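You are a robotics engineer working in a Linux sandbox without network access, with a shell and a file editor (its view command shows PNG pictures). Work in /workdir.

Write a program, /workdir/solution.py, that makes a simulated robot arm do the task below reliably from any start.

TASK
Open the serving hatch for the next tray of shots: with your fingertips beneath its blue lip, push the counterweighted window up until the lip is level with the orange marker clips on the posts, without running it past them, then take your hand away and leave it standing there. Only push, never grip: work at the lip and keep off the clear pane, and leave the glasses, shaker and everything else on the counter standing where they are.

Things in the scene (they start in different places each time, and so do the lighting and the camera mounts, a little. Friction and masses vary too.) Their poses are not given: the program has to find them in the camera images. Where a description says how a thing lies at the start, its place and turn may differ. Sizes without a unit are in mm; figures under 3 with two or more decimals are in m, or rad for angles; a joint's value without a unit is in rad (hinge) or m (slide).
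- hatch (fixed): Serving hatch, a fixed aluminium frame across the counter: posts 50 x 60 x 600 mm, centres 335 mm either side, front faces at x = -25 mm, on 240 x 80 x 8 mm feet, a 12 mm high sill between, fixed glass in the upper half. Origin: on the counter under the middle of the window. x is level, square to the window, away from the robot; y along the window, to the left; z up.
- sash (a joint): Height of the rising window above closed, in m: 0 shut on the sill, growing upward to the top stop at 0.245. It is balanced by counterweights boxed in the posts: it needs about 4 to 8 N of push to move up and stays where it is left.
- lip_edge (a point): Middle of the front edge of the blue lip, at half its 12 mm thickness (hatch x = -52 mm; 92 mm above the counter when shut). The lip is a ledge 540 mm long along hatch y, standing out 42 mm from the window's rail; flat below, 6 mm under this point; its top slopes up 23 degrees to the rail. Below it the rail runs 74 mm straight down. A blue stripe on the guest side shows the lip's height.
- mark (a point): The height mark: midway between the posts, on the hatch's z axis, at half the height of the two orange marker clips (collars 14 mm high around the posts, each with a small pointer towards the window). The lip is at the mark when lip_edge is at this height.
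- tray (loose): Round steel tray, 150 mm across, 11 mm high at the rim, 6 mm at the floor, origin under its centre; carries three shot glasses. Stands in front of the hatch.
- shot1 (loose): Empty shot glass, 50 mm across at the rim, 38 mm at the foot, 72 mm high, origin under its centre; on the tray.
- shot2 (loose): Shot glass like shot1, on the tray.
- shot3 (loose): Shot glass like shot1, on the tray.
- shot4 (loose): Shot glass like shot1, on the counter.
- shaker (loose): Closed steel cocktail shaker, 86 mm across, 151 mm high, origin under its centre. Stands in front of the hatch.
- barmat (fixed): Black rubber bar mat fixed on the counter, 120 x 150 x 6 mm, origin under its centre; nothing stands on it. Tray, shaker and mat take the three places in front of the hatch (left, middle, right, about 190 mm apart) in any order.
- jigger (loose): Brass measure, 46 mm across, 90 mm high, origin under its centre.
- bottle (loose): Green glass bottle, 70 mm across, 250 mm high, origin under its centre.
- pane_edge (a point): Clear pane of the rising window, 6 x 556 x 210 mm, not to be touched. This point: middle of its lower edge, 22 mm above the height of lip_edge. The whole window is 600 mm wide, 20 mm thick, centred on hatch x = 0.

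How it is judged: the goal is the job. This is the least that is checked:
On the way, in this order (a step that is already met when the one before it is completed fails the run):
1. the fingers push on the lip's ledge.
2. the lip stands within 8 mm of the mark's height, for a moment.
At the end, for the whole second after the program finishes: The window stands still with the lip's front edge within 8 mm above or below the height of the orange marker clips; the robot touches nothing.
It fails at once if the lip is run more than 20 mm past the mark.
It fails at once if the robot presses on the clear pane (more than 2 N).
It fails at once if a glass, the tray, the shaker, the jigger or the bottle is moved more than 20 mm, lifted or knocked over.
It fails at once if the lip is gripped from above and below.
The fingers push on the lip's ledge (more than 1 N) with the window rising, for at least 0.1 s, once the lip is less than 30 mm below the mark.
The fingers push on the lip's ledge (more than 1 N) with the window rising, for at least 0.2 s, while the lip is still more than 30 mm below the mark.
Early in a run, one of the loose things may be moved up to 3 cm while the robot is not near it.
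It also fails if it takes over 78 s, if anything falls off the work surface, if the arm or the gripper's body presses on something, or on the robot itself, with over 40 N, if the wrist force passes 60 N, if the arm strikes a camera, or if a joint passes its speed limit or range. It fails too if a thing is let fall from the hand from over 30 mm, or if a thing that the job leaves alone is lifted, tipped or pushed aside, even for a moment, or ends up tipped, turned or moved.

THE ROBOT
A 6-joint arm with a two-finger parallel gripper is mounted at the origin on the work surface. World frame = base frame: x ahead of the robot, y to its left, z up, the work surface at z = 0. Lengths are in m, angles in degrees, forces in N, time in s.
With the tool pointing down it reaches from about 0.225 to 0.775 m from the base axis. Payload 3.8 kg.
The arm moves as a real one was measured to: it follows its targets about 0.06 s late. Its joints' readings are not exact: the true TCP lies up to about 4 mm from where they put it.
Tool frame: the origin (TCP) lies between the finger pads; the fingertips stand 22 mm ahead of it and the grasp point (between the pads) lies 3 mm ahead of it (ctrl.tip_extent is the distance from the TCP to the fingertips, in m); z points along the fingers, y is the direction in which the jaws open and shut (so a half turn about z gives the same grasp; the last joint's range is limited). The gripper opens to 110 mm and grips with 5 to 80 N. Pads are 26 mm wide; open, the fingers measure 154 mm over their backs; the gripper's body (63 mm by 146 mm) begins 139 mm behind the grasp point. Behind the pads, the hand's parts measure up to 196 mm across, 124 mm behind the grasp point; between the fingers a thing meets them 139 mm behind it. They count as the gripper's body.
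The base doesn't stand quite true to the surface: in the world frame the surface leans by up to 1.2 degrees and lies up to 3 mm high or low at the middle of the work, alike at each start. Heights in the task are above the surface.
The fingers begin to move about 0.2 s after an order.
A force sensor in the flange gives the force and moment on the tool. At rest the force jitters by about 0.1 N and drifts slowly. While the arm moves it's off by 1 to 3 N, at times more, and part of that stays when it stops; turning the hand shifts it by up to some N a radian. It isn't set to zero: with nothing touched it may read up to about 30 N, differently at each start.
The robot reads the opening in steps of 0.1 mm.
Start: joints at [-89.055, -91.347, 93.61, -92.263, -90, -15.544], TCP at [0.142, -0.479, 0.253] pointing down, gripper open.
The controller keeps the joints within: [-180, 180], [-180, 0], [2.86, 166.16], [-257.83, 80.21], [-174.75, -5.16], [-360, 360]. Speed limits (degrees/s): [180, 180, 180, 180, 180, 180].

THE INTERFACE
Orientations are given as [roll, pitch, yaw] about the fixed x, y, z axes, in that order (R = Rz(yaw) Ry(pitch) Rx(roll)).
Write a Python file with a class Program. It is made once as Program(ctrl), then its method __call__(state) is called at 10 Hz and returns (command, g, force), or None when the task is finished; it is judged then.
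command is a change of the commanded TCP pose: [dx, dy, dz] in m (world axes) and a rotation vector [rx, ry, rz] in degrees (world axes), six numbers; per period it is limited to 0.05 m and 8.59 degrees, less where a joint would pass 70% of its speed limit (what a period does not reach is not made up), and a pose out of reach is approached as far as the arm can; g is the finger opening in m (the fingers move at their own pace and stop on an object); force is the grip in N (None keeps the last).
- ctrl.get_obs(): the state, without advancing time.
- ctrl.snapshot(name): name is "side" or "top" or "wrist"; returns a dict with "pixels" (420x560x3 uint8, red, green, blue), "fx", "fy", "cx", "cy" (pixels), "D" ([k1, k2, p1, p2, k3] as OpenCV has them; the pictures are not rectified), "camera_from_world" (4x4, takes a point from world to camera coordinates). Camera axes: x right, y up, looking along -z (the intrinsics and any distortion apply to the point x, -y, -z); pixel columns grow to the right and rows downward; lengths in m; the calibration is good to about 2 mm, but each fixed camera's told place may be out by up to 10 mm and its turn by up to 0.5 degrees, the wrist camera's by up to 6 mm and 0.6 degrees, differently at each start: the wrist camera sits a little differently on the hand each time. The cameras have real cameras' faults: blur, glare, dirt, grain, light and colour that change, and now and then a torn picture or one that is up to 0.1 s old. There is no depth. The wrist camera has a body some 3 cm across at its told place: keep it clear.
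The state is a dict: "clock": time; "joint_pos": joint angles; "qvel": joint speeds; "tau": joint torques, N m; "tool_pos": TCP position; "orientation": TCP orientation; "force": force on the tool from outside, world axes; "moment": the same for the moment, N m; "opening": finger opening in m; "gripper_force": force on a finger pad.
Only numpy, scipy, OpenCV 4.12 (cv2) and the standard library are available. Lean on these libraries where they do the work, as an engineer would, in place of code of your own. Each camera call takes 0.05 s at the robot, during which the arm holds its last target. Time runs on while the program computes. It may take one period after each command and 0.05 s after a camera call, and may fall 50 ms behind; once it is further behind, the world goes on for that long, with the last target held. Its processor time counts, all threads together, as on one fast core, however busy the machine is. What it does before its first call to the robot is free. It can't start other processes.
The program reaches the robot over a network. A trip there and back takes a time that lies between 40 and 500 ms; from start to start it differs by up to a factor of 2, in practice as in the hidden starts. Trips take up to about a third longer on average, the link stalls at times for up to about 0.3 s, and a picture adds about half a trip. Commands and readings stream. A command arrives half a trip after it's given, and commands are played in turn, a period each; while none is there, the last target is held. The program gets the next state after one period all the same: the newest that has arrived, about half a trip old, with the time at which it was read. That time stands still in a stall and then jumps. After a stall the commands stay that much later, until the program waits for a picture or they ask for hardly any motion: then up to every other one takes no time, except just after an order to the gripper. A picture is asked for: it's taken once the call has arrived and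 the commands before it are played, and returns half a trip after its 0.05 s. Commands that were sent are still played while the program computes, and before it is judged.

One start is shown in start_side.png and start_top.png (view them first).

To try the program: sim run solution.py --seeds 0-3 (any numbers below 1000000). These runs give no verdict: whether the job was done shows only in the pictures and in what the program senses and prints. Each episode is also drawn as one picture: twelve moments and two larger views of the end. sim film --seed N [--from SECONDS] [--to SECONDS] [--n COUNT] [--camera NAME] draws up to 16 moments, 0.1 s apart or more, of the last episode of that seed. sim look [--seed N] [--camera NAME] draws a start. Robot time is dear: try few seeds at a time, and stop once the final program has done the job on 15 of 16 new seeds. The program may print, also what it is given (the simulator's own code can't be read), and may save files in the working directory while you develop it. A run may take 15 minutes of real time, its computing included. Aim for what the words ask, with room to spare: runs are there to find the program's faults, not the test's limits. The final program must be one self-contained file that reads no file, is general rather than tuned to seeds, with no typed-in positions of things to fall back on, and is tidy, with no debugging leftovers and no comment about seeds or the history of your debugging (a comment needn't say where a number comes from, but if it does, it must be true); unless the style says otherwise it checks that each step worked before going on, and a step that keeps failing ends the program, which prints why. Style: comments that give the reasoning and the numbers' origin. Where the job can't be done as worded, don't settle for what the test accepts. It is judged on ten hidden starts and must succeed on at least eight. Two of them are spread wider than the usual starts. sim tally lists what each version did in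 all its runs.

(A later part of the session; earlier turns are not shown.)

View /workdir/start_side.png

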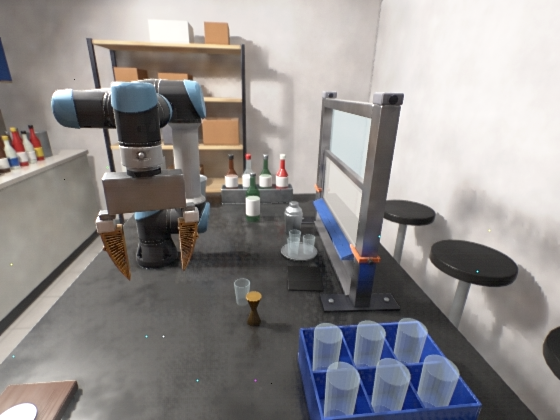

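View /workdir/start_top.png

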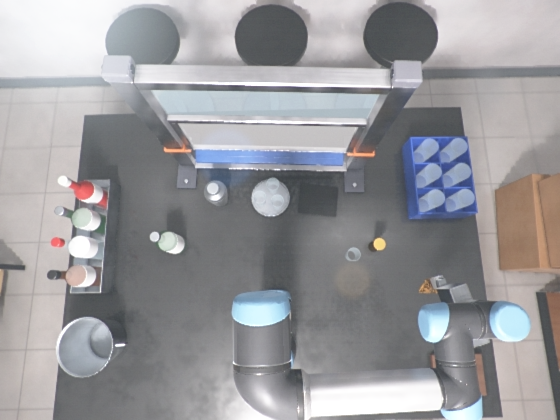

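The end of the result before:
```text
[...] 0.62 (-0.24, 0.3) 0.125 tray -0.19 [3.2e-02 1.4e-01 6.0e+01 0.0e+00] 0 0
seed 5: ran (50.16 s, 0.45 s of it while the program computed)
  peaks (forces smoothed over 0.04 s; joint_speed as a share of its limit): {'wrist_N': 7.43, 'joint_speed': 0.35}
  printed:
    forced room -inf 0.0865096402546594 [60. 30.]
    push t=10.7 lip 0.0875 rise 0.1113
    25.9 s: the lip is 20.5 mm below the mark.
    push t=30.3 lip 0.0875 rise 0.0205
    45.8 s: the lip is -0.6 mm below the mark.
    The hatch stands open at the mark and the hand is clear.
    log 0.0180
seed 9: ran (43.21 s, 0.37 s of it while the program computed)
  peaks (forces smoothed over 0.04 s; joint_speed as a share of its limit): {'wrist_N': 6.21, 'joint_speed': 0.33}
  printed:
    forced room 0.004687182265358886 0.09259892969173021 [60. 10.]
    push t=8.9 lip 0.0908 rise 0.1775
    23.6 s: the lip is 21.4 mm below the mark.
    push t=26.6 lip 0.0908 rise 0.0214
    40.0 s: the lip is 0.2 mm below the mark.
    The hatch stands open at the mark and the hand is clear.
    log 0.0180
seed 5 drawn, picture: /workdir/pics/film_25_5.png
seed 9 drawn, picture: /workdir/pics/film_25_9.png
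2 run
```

```bash
cd /workdir; sim film --seed 9 --from 11.5 --to 19 --n 8 --camera wrist; sim film --seed 9 --from 11.5 --to 19 --n 8 --camera side; awk 'length>100{print FILENAME": "FNR}' solution.py; sed -n '1,60p;/^class Counter/,$p' solution.py
```

```text
picture: /workdir/pics/part_0_9.png
picture: /workdir/pics/part_1_9.png
"""Raise the serving hatch's window until its blue lip is level with the orange clips.

1. The top camera (or, if it is dazzled, the wrist camera) finds the hatch roughly; the wrist
   camera, from above, then finds it well.
2. The tray, shaker and bottle are located, and a posture is chosen that reaches under the
   lip over the bar mat (the one place where nothing stands) with the whole arm clear of them.
3. The shut fingers go under the lip and push it up to a little short of the mark.
4. The hand backs off and sees lip and clip side by side in one picture. Their difference
   hardly depends on where the camera really is, so it is far better known than either height.
5. The push is repeated on the same line, higher by that difference, and checked by another look.

Lengths are in m and angles in rad. Sizes are the task's unless a comment says otherwise.
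"""
import itertools
from collections import deque
from typing import NamedTuple

import cv2
import numpy as np
from scipy import ndimage, optimize
from scipy.spatial.transform import Rotation

UP = np.array([0.0, 0.0, 1.0])
PERIOD = 0.1

# The hatch, in its own frame.
LIP_FRONT, LIP_BACK, LIP_END, LIP_HALF = -0.052, -0.010, 0.270, 0.006
LIP_SHUT = 0.092
POST_SPACING, CLIP_HALF = 0.670, 0.007
# The task leaves these out: they were measured in wrist pictures taken from several sides.
LIP_RIDGE = 0.022  # where the blue slope ends at the rail, above lip_edge
CLIP_FRONT, CLIP_INNER, CLIP_OUTER = -0.0315, 0.299, 0.371
POINTER_BACK, POINTER_TIP, POINTER_HALF = -0.025, 0.276, 0.003
PLACES = (-0.19, 0.0, 0.19)  # y of the three places that tray, shaker and mat share out

# The push.
PAD_HALF = 0.013
REACH_UNDER = 0.021   # half the ledge's depth: equal room before the rail and behind the edge
DEEPEST_TIP = 0.025   # below the lip; steep fingers reach in less far, to stay off the sill
PASS_UNDER = 0.018    # height spared on the way in; the wrist camera may misplace the lip by 8 mm
STAND_OFF = 0.025     # from the tips to the lip while the hand rises or sinks in front of it
RESERVE = 0.022       # the first push stops this short: on a 60 deg slope, 8 mm is 16 mm of height
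LEVEL = 0.003         # near enough to stop; the task allows 8 mm
TOLERANCE = 0.008
PUSH_LIMIT = 25.0     # N; the window needs 4 to 8 N, up to 16 N on a finger sloping at 60 deg
TOUCH_LIMIT = 8.0     # N, where nothing should be touched; moving alone reads 1 to 3 N
LAST_PUSH_AT = 54.0   # s; a push and its check take under 20 s, and the run may take 78 s
CARRY_HEIGHT = 0.31   # of the TCP: the fingertips then clear the 250 mm bottle
HIGHEST_VIEW = 0.78   # of the wrist camera; much higher and the elbow would be straight
CARRY_PITCH = np.radians(65)  # steep, so that the wrist stays away from the robot's own base


class Failure(Exception):
    """A step that cannot be done or confirmed. The message says why."""


class Pose(NamedTuple):
    p: np.ndarray
    R: Rotation

class Counter:
    """What stands on the counter, as upright cylinders, and the room a path has among them."""
    DOUBT = 0.04        # a thing may be moved 30 mm after it was seen, and is seen to 10 mm
    FIRM = 0.015        # kept from the counter, the posts and the arm itself
    SMALL_THINGS = 0.09  # the jigger's height; it and the fourth glass may be anywhere off the mat

    def __init__(self, hatch, tray, shaker, mat, bottle):
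        self.hatch, self.mat = hatch, mat
        tray, shaker, bottle = hatch.world(at_height(np.array([tray, shaker, bottle]), 0))[:, :2]
        # Centre, radius, height. The cap's and the neck's sizes are read off the pictures.
        self.things = [(tray, 0.075, 0.078), (shaker, 0.043, 0.125), (shaker, 0.028, 0.151),
                       (bottle, 0.035, 0.18), (bottle, 0.018, 0.25)]

    def room(self, path):
        """The arm's least distance from the tall things along path; -inf if it is barred."""
        steps = [a.towards(b, np.linspace(0, 1, 7)) for a, b in zip(path, path[1:])]
        arm = Arm(np.concatenate([p for p, _ in steps]),
                  Rotation.concatenate([R for _, R in steps]))
        gaps = []
        for xy, radius, height in self.things:
            beside = np.linalg.norm(arm.spheres[..., :2] - xy, axis=2) - radius - self.DOUBT
            above = arm.spheres[..., 2] - height
            gaps.append(np.hypot(np.maximum(beside, 0), np.maximum(above, 0))
                        + np.minimum(np.maximum(beside, above), 0))
        x, y, z = self.hatch.local(arm.spheres).transpose(2, 0, 1)
        over_mat = (x > self.mat[0] - 0.06) & (abs(y - self.mat[1]) < 0.075)
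        floor = z - np.where(over_mat, 0.006, self.SMALL_THINGS)
        posts = np.hypot(np.maximum(CLIP_FRONT - x, 0), np.maximum(POINTER_TIP - abs(y), 0))
        if min((np.minimum(floor, posts) - arm.radii).min(), arm.own_room().min()) < self.FIRM:
            return -np.inf
        return (np.min(gaps, 0) - arm.radii).min()

    def choose(self, options, what):
        """From (cost, path, choice) take the cheapest with 20 mm of room, else the roomiest."""
        best, best_room = None, -np.inf
        for _, path, choice in sorted(options, key=lambda option: option[0]):
            room = self.room(path)
            if room > best_room + 0.001:
                best, best_room = choice, room
            if room > 0.02:
                break
        # In a tight spot the allowance for a later move may be eaten into, but no more.
        if best_room < -0.03:
            raise Failure(f"the arm has no room to {what}")
        return best


class Lane(NamedTuple):
    """Where along the lip the fingers push, and how the hand is turned to do so."""
    y: float
    pitch: float
    swing: float

    @property
    def reach(self):
        return min(REACH_UNDER, DEEPEST_TIP / np.tan(self.pitch))

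    def touching(self, hatch, lip, tip_extent):
        """The pose in which the fingers' upper sides touch the edge of a lip at that height."""
        R = hatch.hand(self.pitch, self.swing)
        tip = hatch.world([LIP_FRONT + self.reach, self.y,
                           lip - LIP_HALF - self.reach * np.tan(self.pitch)])
        return Pose(tip - R.apply([-PAD_HALF, 0, tip_extent]), R)

    def way_in(self, hatch, touching):
        """Poses leading to touching: on high, in front of the lip, and just beneath it."""
        beneath = touching.shifted(-PASS_UNDER * UP)
        back = (self.reach + STAND_OFF) / np.cos(self.pitch)
        front = beneath.shifted(hatch.hand(self.pitch).apply([0, 0, -back]))
        return [carry_pose(hatch, self.y), front, beneath]


def carry_pose(hatch, y):
    """High above everything on the counter, the tips some 60 mm in front of the lip."""
    return Pose(hatch.world([-0.13, y, CARRY_HEIGHT]), hatch.hand(CARRY_PITCH))


# ---------------------------------------------------------------------------- the job

class Program:
    """Runs the job as a generator, which yields one command per period."""

    def __init__(self, ctrl):
        self.ctrl = ctrl
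        self.state = self.target = self.camera_on_tool = None
        self.forces = deque(maxlen=3)
        self.job = self.open_hatch()

    def __call__(self, state):
        self.state = state
        self.forces.append(np.array(state["force"]))
        try:
            # The fingers stay all but shut, as one blade with nothing between them.
            return next(self.job), 0.004, 10.0
        except StopIteration:
            return None
        except Failure as reason:
            print(f"Stopped: {reason}.")
            return None

    def open_hatch(self):
        self.target = tool_pose(self.state)
        hatch, counter = yield from self.survey()
        lane = self.choose_lane(hatch, counter)
        viewpoints = [self.choose_viewpoint(hatch, counter, pitches)
                      for pitches in ((35, 42, 50), (55, 62))]
        by_clip = carry_pose(hatch, -CLIP_INNER)

        # A last look from just in front of the lip fixes the line that all pushes follow.
        high, front, _ = lane.way_in(hatch, self.touching(lane, hatch, hatch.lip))
        yield from self.move(high)
        yield from self.move(front, 0.15)
        hatch = yield from self.retry(lambda: hatch.seen_in(self.look(), 20, clips=()))
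        start = self.touching(lane, hatch, hatch.lip)
        gap = hatch.mark - hatch.lip
        rise = gap - min(RESERVE, gap / 2)

        while True:
            end = start.shifted(hatch.R.apply(rise * UP))
            yield from self.push(lane, hatch, start, end)
            yield from self.move(by_clip)
            expected = gap - rise
            gap = yield from self.gauge(hatch.with_lip_near(hatch.mark - expected), viewpoints)
            print(f"{self.state['clock']:.1f} s: the lip is {gap * 1000:.1f} mm below the mark.")
            if gap > expected + RESERVE:
                raise Failure("the window did not rise with the fingers")
            if gap < LEVEL or self.state["clock"] > LAST_PUSH_AT:
                break
            start, rise = end, gap
            yield from self.move(by_clip)
            yield from self.move(high)

        yield from self.move(by_clip.shifted(hatch.R.apply([-0.06, 0, 0.08])))
        if abs(gap) > TOLERANCE:
            raise Failure("the lip is not level with the clips")
        print("The hatch stands open at the mark and the hand is clear.")

    # -- looking

    def look(self):
        shot = self.ctrl.snapshot("wrist")
        # A picture waits for all commands, so this is the moment to see that the arm obeyed.
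        pose = tool_pose(self.ctrl.get_obs())
        if np.linalg.norm(pose.p - self.target.p) > 0.01:
            raise Failure("the arm is not where it was sent")
        return View(shot, pose.p + pose.R.apply([-PAD_HALF, 0, self.ctrl.tip_extent]))

    def retry(self, attempt):
        """Let the arm come to rest, then try up to four times: a picture may be torn or old."""
        for tries_left in (3, 2, 1, 0):
            yield from self.wait(4)
            try:
                return attempt()
            except Failure:
                if not tries_left:
                    raise

    def camera_pose(self, place, R):
        """The tool pose that puts the wrist camera at a place."""
        return Pose(place - R.apply(self.camera_on_tool), R)

    def spot_hatch(self):
        """Find the hatch well enough to aim the wrist camera; also return the top picture."""
        def from_top():
            top = View(self.ctrl.snapshot("top"))
            return Hatch.spotted_in(top).seen_in(top, 12), top

        def from_wrist():
            wrist = self.look()
            return Hatch.spotted_in(wrist).seen_in(wrist, 25)

        try:
            return (yield from self.retry(from_top))
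        except Failure as reason:
            print(f"The top camera is of no use ({reason}); looking with the wrist camera.")
        top = View(self.ctrl.snapshot("top"))
        # Straight ahead, as high and as far back as the arm goes: the widest view it can get.
        yield from self.move(self.camera_pose(
            np.array([0.3, 0, HIGHEST_VIEW]), Rotation.from_euler("y", np.pi / 2 + CARRY_PITCH)))
        return (yield from self.retry(from_wrist)), top

    def survey(self):
        """Find the hatch and the things in front of it."""
        def from_above():
            wrist = self.look()
            hatch = guess.seen_in(wrist, 30)
            bottle = find_bottle(View(self.ctrl.snapshot("side")), [top, wrist], hatch)
            return hatch, Counter(hatch, *find_places([top, wrist], hatch), bottle)

        camera = View(self.ctrl.snapshot("wrist")).place
        self.camera_on_tool = self.target.R.inv().apply(camera - self.target.p)
        yield from self.move(self.target.shifted((CARRY_HEIGHT - self.target.p[2]) * UP))
        guess, top = yield from self.spot_hatch()

        # The camera is tilted 12 deg on the hand, so at 78 deg it looks straight down. From
        # 0.46 m over the clips it sees them both, and the three places ahead of the fingers.
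        place = guess.world([-0.22, 0, min(guess.mark + 0.46, HIGHEST_VIEW)])
        yield from self.move(self.camera_pose(place, guess.hand(np.radians(78))))
        return (yield from self.retry(from_above))

    def gauge(self, hatch, viewpoints):
        """Measure the gap from the first viewpoint or, as glare stays put, from the second."""
        yield from self.move(viewpoints[0])
        try:
            return (yield from self.measure_gap(hatch))
        except Failure as reason:
            print(f"No reading ({reason}); looking from higher up.")
        yield from self.move(carry_pose(hatch, -CLIP_INNER))
        yield from self.move(viewpoints[1])
        return (yield from self.measure_gap(hatch))

    def measure_gap(self, hatch):
        """How far the lip is below the mark, as soon as two pictures agree within 1.5 mm."""
        gaps = []
        for _ in range(4):
            seen = yield from self.retry(lambda: hatch.seen_in(self.look(), 30, clips=(-1,)))
            gap = seen.mark - seen.lip
            for earlier in gaps:
                if abs(gap - earlier) < 0.0015:
                    return (gap + earlier) / 2
            gaps.append(gap)
        raise Failure("the pictures disagree about the lip's height")

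    # -- planning

    def touching(self, lane, hatch, lip):
        return lane.touching(hatch, lip, self.ctrl.tip_extent)

    def choose_lane(self, hatch, counter):
        """The flattest, straightest way over the mat to the lip that has room.

        The flatter the fingers, the more nearly upward they push; but flatter than 35 deg the
        wrist, which hangs below the hand's axis, comes down among the glasses. Steep ways lift
        it over the bottle. More than 30 deg of swing would bring the hand's corner to the lip.
        """
        options = []
        for aside, pitch, swing in itertools.product(
                (0, -0.025, 0.025, -0.05, 0.05), range(35, 61, 5), range(-30, 31, 10)):
            lane = Lane(counter.mat[1] + aside, np.radians(pitch), np.radians(swing))
            low, high = (lane.way_in(hatch, self.touching(lane, hatch, lip))
                         for lip in (hatch.lip, hatch.mark))
            options.append((pitch + 0.4 * abs(swing) + 100 * abs(aside), low + high[::-1], lane))
        return counter.choose(options, "reach under the lip")

    def choose_viewpoint(self, hatch, counter, pitches):
        """A close, low view of the right-hand clip and the lip's end, away from the bottle.

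        The hand dips as steeply as the line of sight, which puts the clip 12 deg above the
        picture's middle, clear of the fingers. From 0.3 m a pixel is about 1 mm.
        """
        options = []
        for pitch, distance, swing in itertools.product(pitches, (0.3, 0.35, 0.4), (0, 10, 20)):
            R = hatch.hand(np.radians(pitch), np.radians(swing))
            sight = R.apply([0, 0, distance])
            pose = self.camera_pose(hatch.world([CLIP_FRONT, -CLIP_INNER, hatch.mark]) - sight, R)
            options.append((pitch + 100 * distance + 0.5 * swing,
                            [carry_pose(hatch, -CLIP_INNER), pose], pose))
        return counter.choose(options, "look at the clip")

    # -- moving

    def force(self):
        """The median of the last three readings, since a moving arm gives single spikes."""
        return np.median(self.forces, 0)

    def wait(self, periods):
        for _ in range(periods):
            yield np.zeros(6)

    def move(self, goal, speed=0.22, limit=None):
        """Go straight to goal at a mean speed, easing in and out.

        With a limit, stop and return False if the force changes by more than that.
        """
        origin = self.target
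        step, turn = goal.p - origin.p, (goal.R * origin.R.inv()).as_rotvec(degrees=True)
        joints = Arm(*origin.towards(goal, np.linspace(0, 1, 11))).joints
        # Easing peaks at 1.5 times the mean, so 65 deg/s stays below the 126 deg/s at which
        # the controller would drop part of a command.
        seconds = max(np.linalg.norm(step) / speed, np.linalg.norm(turn) / 45,
                      10 * np.degrees(abs(np.diff(joints, axis=0)).max()) / 65)
        t = np.linspace(0, 1, int(seconds / PERIOD) + 4)
        shares = t * t * (3 - 2 * t)
        unloaded = self.force()
        for done, share in zip(shares, np.diff(shares)):
            if limit and np.linalg.norm(self.force() - unloaded) > limit:
                positions, rotations = origin.towards(goal, [done])
                self.target = Pose(positions[0], rotations[0])
                return False
            yield np.r_[step, turn] * share
        self.target = goal
        return True

    def push(self, lane, hatch, start, end):
        """Go under the lip, which start touches, push it up to end, and withdraw on high."""
        _, front, beneath = lane.way_in(hatch, start)
        yield from self.move(front, 0.15)
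        # A second, slower try tells a real obstacle from the force sensor's errors.
        for speed in (0.04, 0.02):
            yield from self.wait(3)
            if (yield from self.move(beneath, speed, TOUCH_LIMIT)):
                break
            yield from self.move(front, 0.08)
        else:
            raise Failure("the fingers keep meeting something on the way under the lip")
        # A push takes 3 s or more, so a short one is gentle and the window never coasts on.
        speed = np.clip(np.linalg.norm(end.p - start.p) / 3, 0.01, 0.04)
        risen = yield from self.move(end, speed, PUSH_LIMIT)
        yield from self.wait(2)
        # Down first, then out: sliding out along the lip's edge could drag the window.
        for pose, speed in zip(lane.way_in(hatch, self.target)[::-1], (0.05, 0.08, 0.2)):
            yield from self.move(pose, speed)
        if not risen:
            raise Failure("the window resists far more than its counterweights explain")
```

View /workdir/pics/part_0_9.png

View /workdir/pics/part_1_9.png

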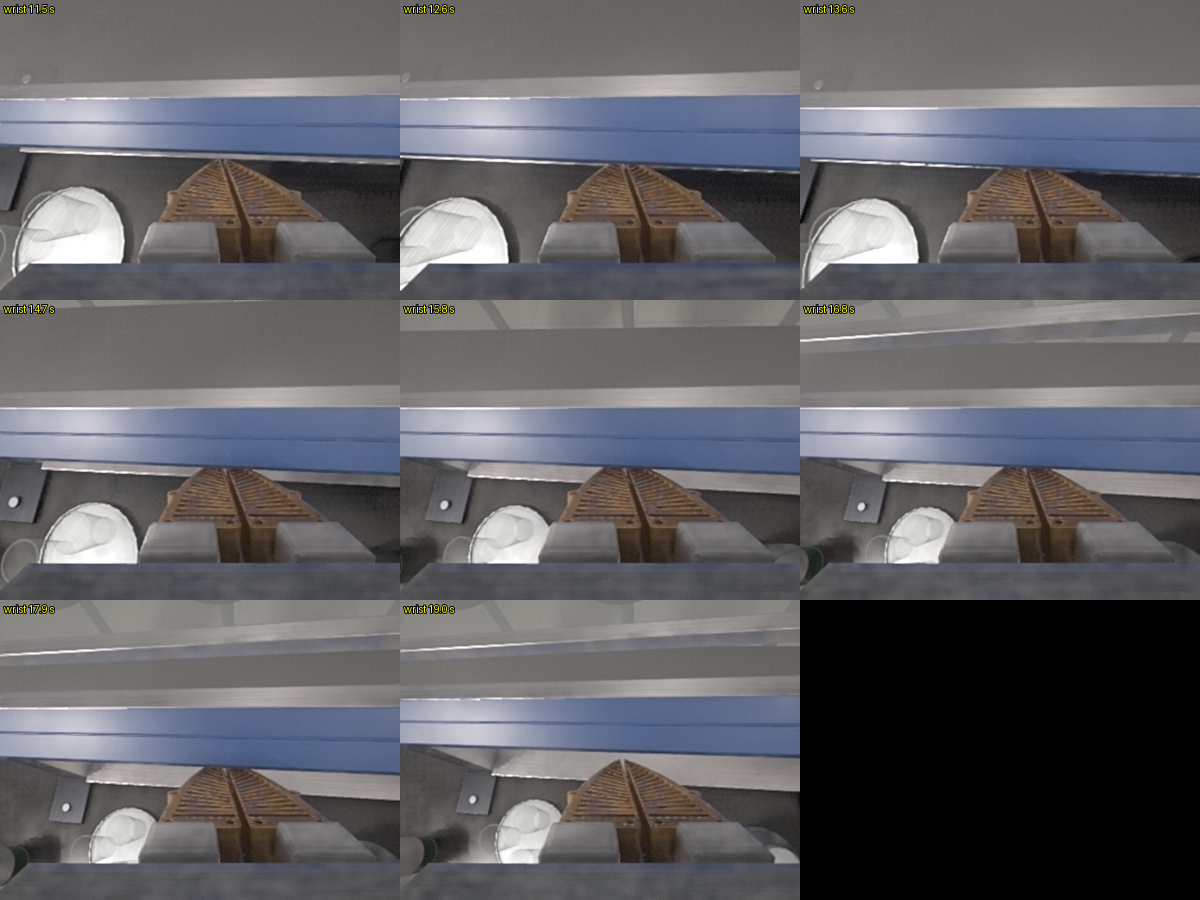

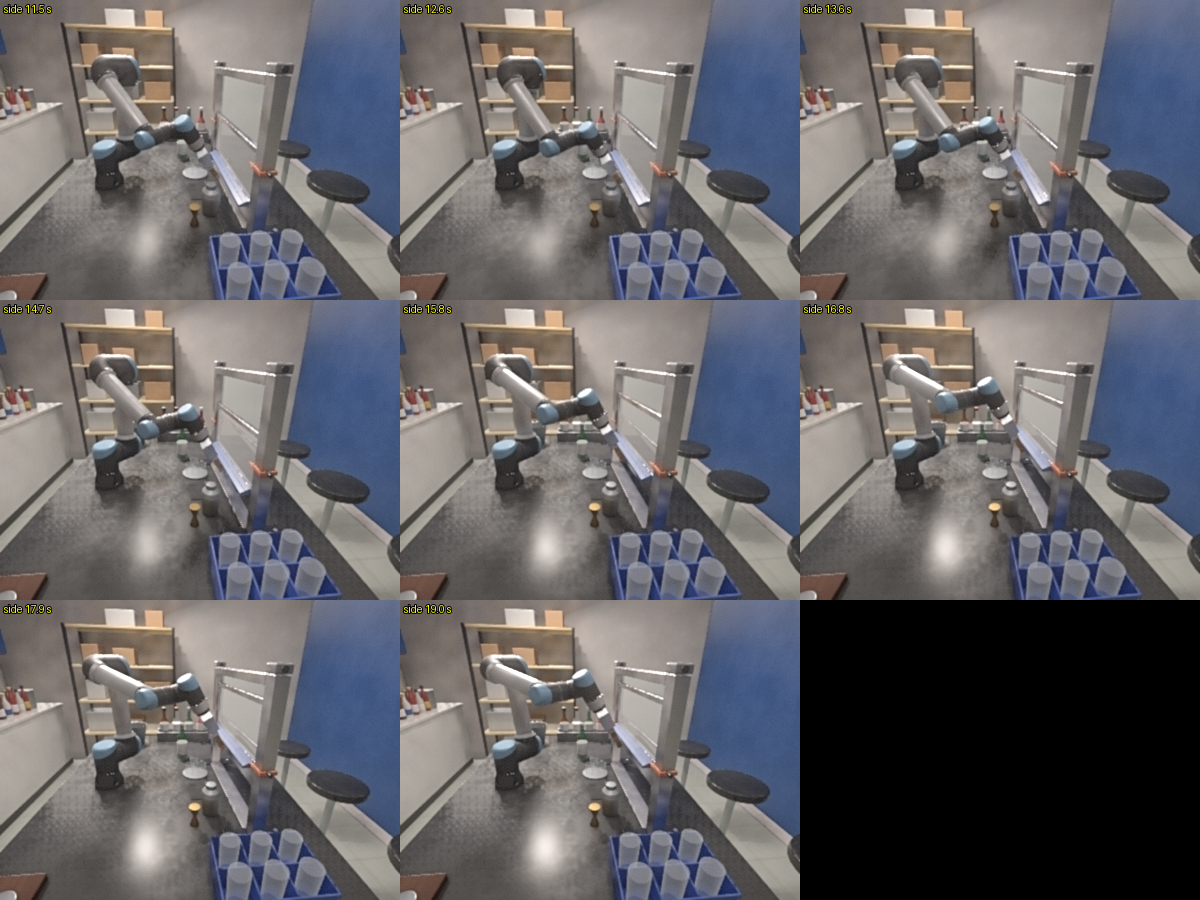

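```bash
cd /workdir; python3 - <<'E'
s=open('solution.py').read()
def rep(a,b):
    global s
    assert s.count(a)==1,a
    s=s.replace(a,b)
rep("the cheapest with 20 mm of room, else the roomiest","the cheapest that has FIRM to spare, else the roomiest")
rep("if room > 0.02:","if room > self.FIRM:")
rep("# A push takes 3 s or more, so a short one is gentle and the window never coasts on.","# Short pushes are slower, so the window never coasts on past the fingers near the mark.")
rep("""    DOUBT = 0.04        # a thing""","""    DOUBT = 0.04         # a thing""")
rep("""    FIRM = 0.015        # kept from""","""    FIRM = 0.015         # always kept from""")
open('solution.py','w').write(s)
E
sim run solution.py --seeds 100-107
```

```text
seed 100: ran (42.18 s, 0.24 s of it while the program computed)
  peaks (forces smoothed over 0.04 s; joint_speed as a share of its limit): {'wrist_N': 5.95, 'joint_speed': 0.37}
  printed:
    22.8 s: the lip is 27.4 mm below the mark.
    38.9 s: the lip is 0.8 mm below the mark.
    The hatch stands open at the mark and the hand is clear.
seed 101: ran (44.08 s, 0.33 s of it while the program computed)
  peaks (forces smoothed over 0.04 s; joint_speed as a share of its limit): {'wrist_N': 6.36, 'joint_speed': 0.34}
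  printed:
    23.5 s: the lip is 26.4 mm below the mark.
    41.2 s: the lip is 0.7 mm below the mark.
    The hatch stands open at the mark and the hand is clear.
seed 102: ran (46.44 s, 0.19 s of it while the program computed)
  peaks (forces smoothed over 0.04 s; joint_speed as a share of its limit): {'wrist_N': 6.77, 'joint_speed': 0.4}
  printed:
    24.2 s: the lip is 22.3 mm below the mark.
    43.3 s: the lip is 0.1 mm below the mark.
    The hatch stands open at the mark and the hand is clear.
seed 103: ran (47.47 s, 0.28 s of it while the program computed)
  peaks (forces smoothed over 0.04 s; joint_speed as a share of its limit): {'wrist_N': 5.61, 'joint_speed': 0.33}
  printed:
    25.1 s: the lip is 26.5 mm below the mark.
    44.2 s: the lip is 0.6 mm below the mark.
    The hatch stands open at the mark and the hand is clear.
seed 104: ran (42.65 s, 0.36 s of it while the program computed)
  peaks (forces smoothed over 0.04 s; joint_speed as a share of its limit): {'wrist_N': 5.99, 'joint_speed': 0.37}
  printed:
    22.8 s: the lip is 27.3 mm below the mark.
    39.2 s: the lip is 0.4 mm below the mark.
    The hatch stands open at the mark and the hand is clear.
seed 105: ran (42.71 s, 0.28 s of it while the program computed)
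  peaks (forces smoothed over 0.04 s; joint_speed as a share of its limit): {'wrist_N': 5.36, 'joint_speed': 0.37}
  printed:
    23.9 s: the lip is 22.6 mm below the mark.
    39.4 s: the lip is -0.1 mm below the mark.
    The hatch stands open at the mark and the hand is clear.
seed 106: ran (43.23 s, 0.29 s of it while the program computed)
  peaks (forces smoothed over 0.04 s; joint_speed as a share of its limit): {'wrist_N': 6.18, 'joint_speed': 0.38}
  printed:
    23.0 s: the lip is 23.9 mm below the mark.
    39.6 s: the lip is -0.0 mm below the mark.
    The hatch stands open at the mark and the hand is clear.
seed 107: ran (44.44 s, 0.32 s of it while the program computed)
  peaks (forces smoothed over 0.04 s; joint_speed as a share of its limit): {'wrist_N': 5.96, 'joint_speed': 0.36}
  printed:
    23.0 s: the lip is 24.4 mm below the mark.
    41.2 s: the lip is 0.7 mm below the mark.
    The hatch stands open at the mark and the hand is clear.
seed 100 drawn, picture: /workdir/pics/film_33_100.png
seed 101 drawn, picture: /workdir/pics/film_33_101.png
seed 102 drawn, picture: /workdir/pics/film_33_102.png
seed 103 drawn, picture: /workdir/pics/film_33_103.png
seed 104 drawn, picture: /workdir/pics/film_33_104.png
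seed 105 drawn, picture: /workdir/pics/film_33_105.png
seed 106 drawn, picture: /workdir/pics/film_33_106.png
seed 107 drawn, picture: /workdir/pics/film_33_107.png
8 run
```

```bash
cd /workdir; sim run solution.py --seeds 108-115 | grep -v 'printed\|drawn'; sim tally
python3 - <<'E'
import cv2,glob,numpy as np
fs=[sorted(glob.glob(f'/workdir/pics/film_*_{s}.png'))[-1] for s in range(100,116)]
T=[]
for f in fs:
    im=cv2.imread(f)
    a=cv2.resize(im[60:200,100:260],None,fx=2,fy=2,interpolation=cv2.INTER_CUBIC);b=cv2.resize(im[510:650,1000:1160],None,fx=2,fy=2,interpolation=cv2.INTER_CUBIC)
    T.append(np.hstack([a,b,im[690:970,150:450]]))
for k in (0,1): cv2.imwrite(f'/workdir/{"ab"[k]}.png',np.vstack([np.hstack(T[i:i+2]) for i in range(8*k,8*k+8,2)]))
E
```

View /workdir/a.png

View /workdir/b.png

```text
seed 108: ran (52.28 s, 0.36 s of it while the program computed)
  peaks (forces smoothed over 0.04 s; joint_speed as a share of its limit): {'wrist_N': 6.5, 'joint_speed': 0.39}
    The top camera is of no use (the lip's outline cannot be made out); looking with the wrist camera.
    28.9 s: the lip is 27.7 mm below the mark.
    49.0 s: the lip is 0.0 mm below the mark.
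    The hatch stands open at the mark and the hand is clear.
seed 109: ran (44.13 s, 0.18 s of it while the program computed)
  peaks (forces smoothed over 0.04 s; joint_speed as a share of its limit): {'wrist_N': 4.95, 'joint_speed': 0.36}
    24.1 s: the lip is 22.1 mm below the mark.
    40.8 s: the lip is 0.3 mm below the mark.
    The hatch stands open at the mark and the hand is clear.
seed 110: ran (45.2 s, 0.25 s of it while the program computed)
  peaks (forces smoothed over 0.04 s; joint_speed as a share of its limit): {'wrist_N': 4.7, 'joint_speed': 0.36}
    23.5 s: the lip is 28.3 mm below the mark.
    41.4 s: the lip is 0.3 mm below the mark.
    The hatch stands open at the mark and the hand is clear.
seed 111: ran (47.17 s, 0.44 s of it while the program computed)
  peaks (forces smoothed over 0.04 s; joint_speed as a share of its limit): {'wrist_N': 5.72, 'joint_speed': 0.39}
    25.5 s: the lip is 24.5 mm below the mark.
    43.5 s: the lip is 0.6 mm below the mark.
    The hatch stands open at the mark and the hand is clear.
seed 112: ran (45.13 s, 0.19 s of it while the program computed)
  peaks (forces smoothed over 0.04 s; joint_speed as a share of its limit): {'wrist_N': 6.97, 'joint_speed': 0.38}
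    24.6 s: the lip is 20.7 mm below the mark.
    41.9 s: the lip is -0.2 mm below the mark.
    The hatch stands open at the mark and the hand is clear.
seed 113: ran (43.51 s, 0.37 s of it while the program computed)
  peaks (forces smoothed over 0.04 s; joint_speed as a share of its limit): {'wrist_N': 6.16, 'joint_speed': 0.38}
    22.8 s: the lip is 20.1 mm below the mark.
    40.3 s: the lip is 0.0 mm below the mark.
    The hatch stands open at the mark and the hand is clear.
seed 114: ran (43.98 s, 0.28 s of it while the program computed)
  peaks (forces smoothed over 0.04 s; joint_speed as a share of its limit): {'wrist_N': 5.35, 'joint_speed': 0.36}
    22.8 s: the lip is 25.8 mm below the mark.
    40.8 s: the lip is 0.3 mm below the mark.
    The hatch stands open at the mark and the hand is clear.
seed 115: ran (48.44 s, 0.27 s of it while the program computed)
  peaks (forces smoothed over 0.04 s; joint_speed as a share of its limit): {'wrist_N': 7.1, 'joint_speed': 0.33}
    The top camera is of no use (the lip's outline cannot be made out); looking with the wrist camera.
    28.6 s: the lip is 21.1 mm below the mark.
    45.6 s: the lip is -0.1 mm below the mark.
    The hatch stands open at the mark and the hand is clear.
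8 run
version 1, probe.py: 8 runs, on seeds 0-7; peak wrist force 0 N, highest fall 0 mm, largest shift of a thing to be left alone 0 mm
version 2, probe2.py: 3 runs, on seeds 1-3; peak wrist force 4 N, highest fall 0 mm, largest shift of a thing to be left alone 0 mm
version 3, dev.py: 2 runs, on seeds 1-2; peak wrist force 6 N, highest fall 0 mm, largest shift of a thing to be left alone 0 mm
version 4, dev.py: 8 runs, on seeds 4-11; peak wrist force 8 N, highest fall 0 mm, largest shift of a thing to be left alone 0 mm
version 5, dev.py: 2 runs, on seeds 12-13; peak wrist force 7 N, highest fall 0 mm, largest shift of a thing to be left alone 0 mm
version 6, dev.py: 2 runs, on seeds 5,9; peak wrist force 7 N, highest fall 0 mm, largest shift of a thing to be left alone 0 mm
version 7, solution.py as it stands: 16 runs, on seeds 100-115; peak wrist force 7 N, highest fall 0 mm, largest shift of a thing to be left alone 0 mm
```

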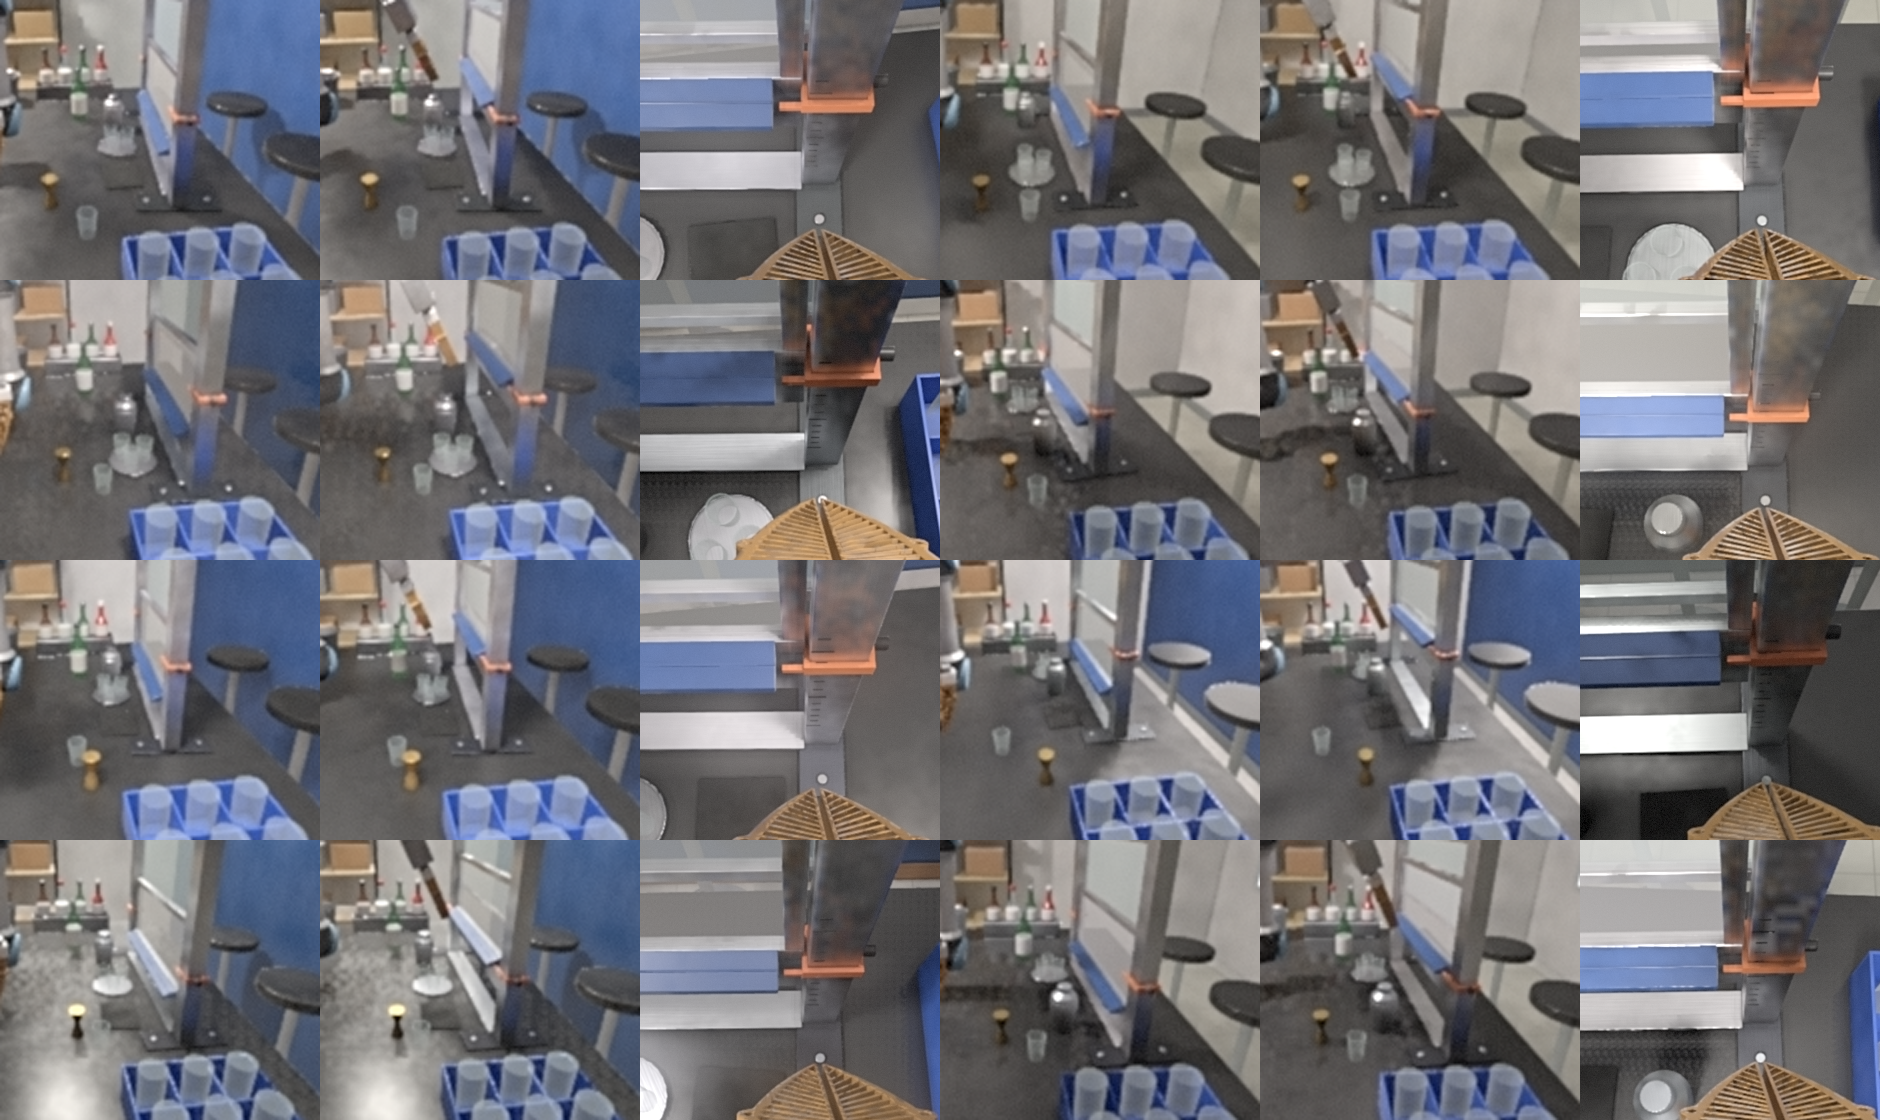

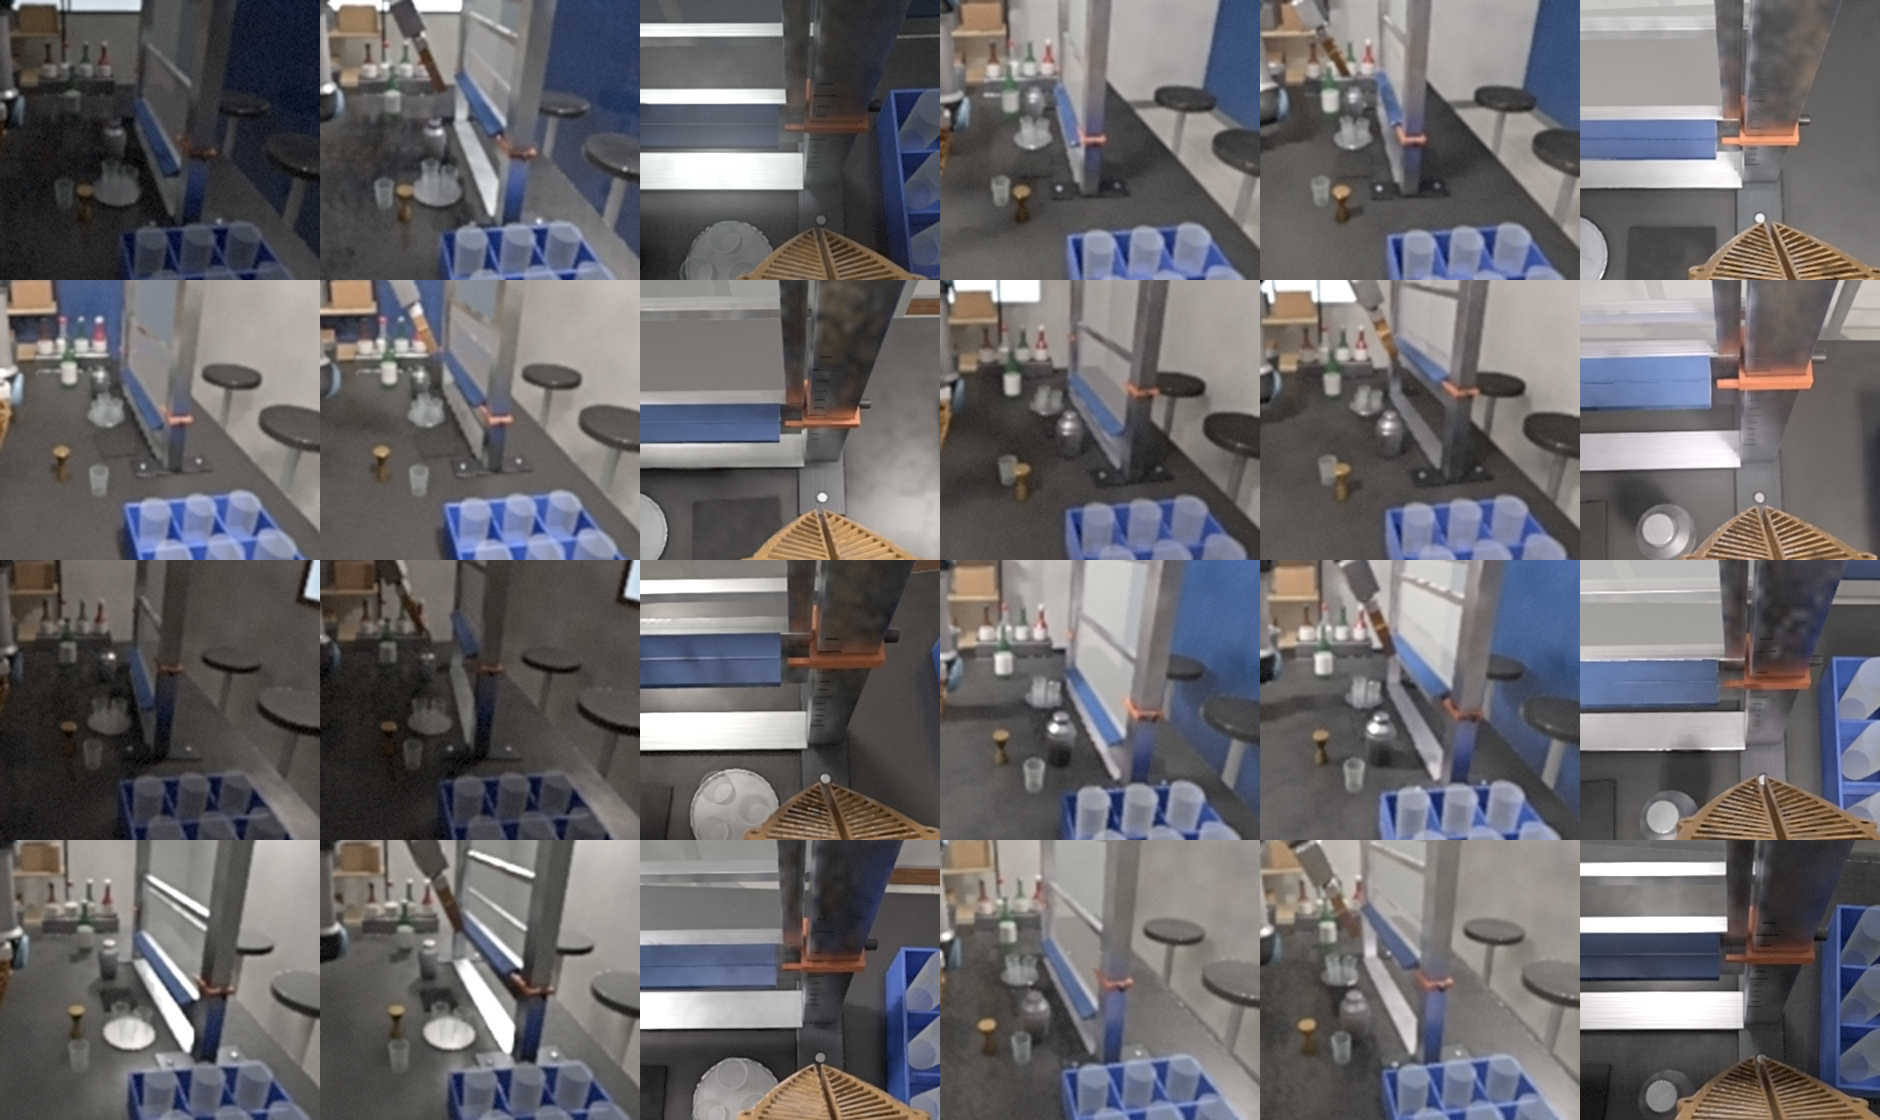

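```bash
cd /workdir; rm -rf base.py probe.py probe2.py cal*.py dev.py hook.py m.py t.py tp.py tq.py v.py v2.py a.png b.png data d2 d3 __pycache__; ls; sim tally | tail -1
```

```text
pics
solution.py
start_side.png
start_top.png
version 7, solution.py as it stands: 16 runs, on seeds 100-115; peak wrist force 7 N, highest fall 0 mm, largest shift of a thing to be left alone 0 mm
```

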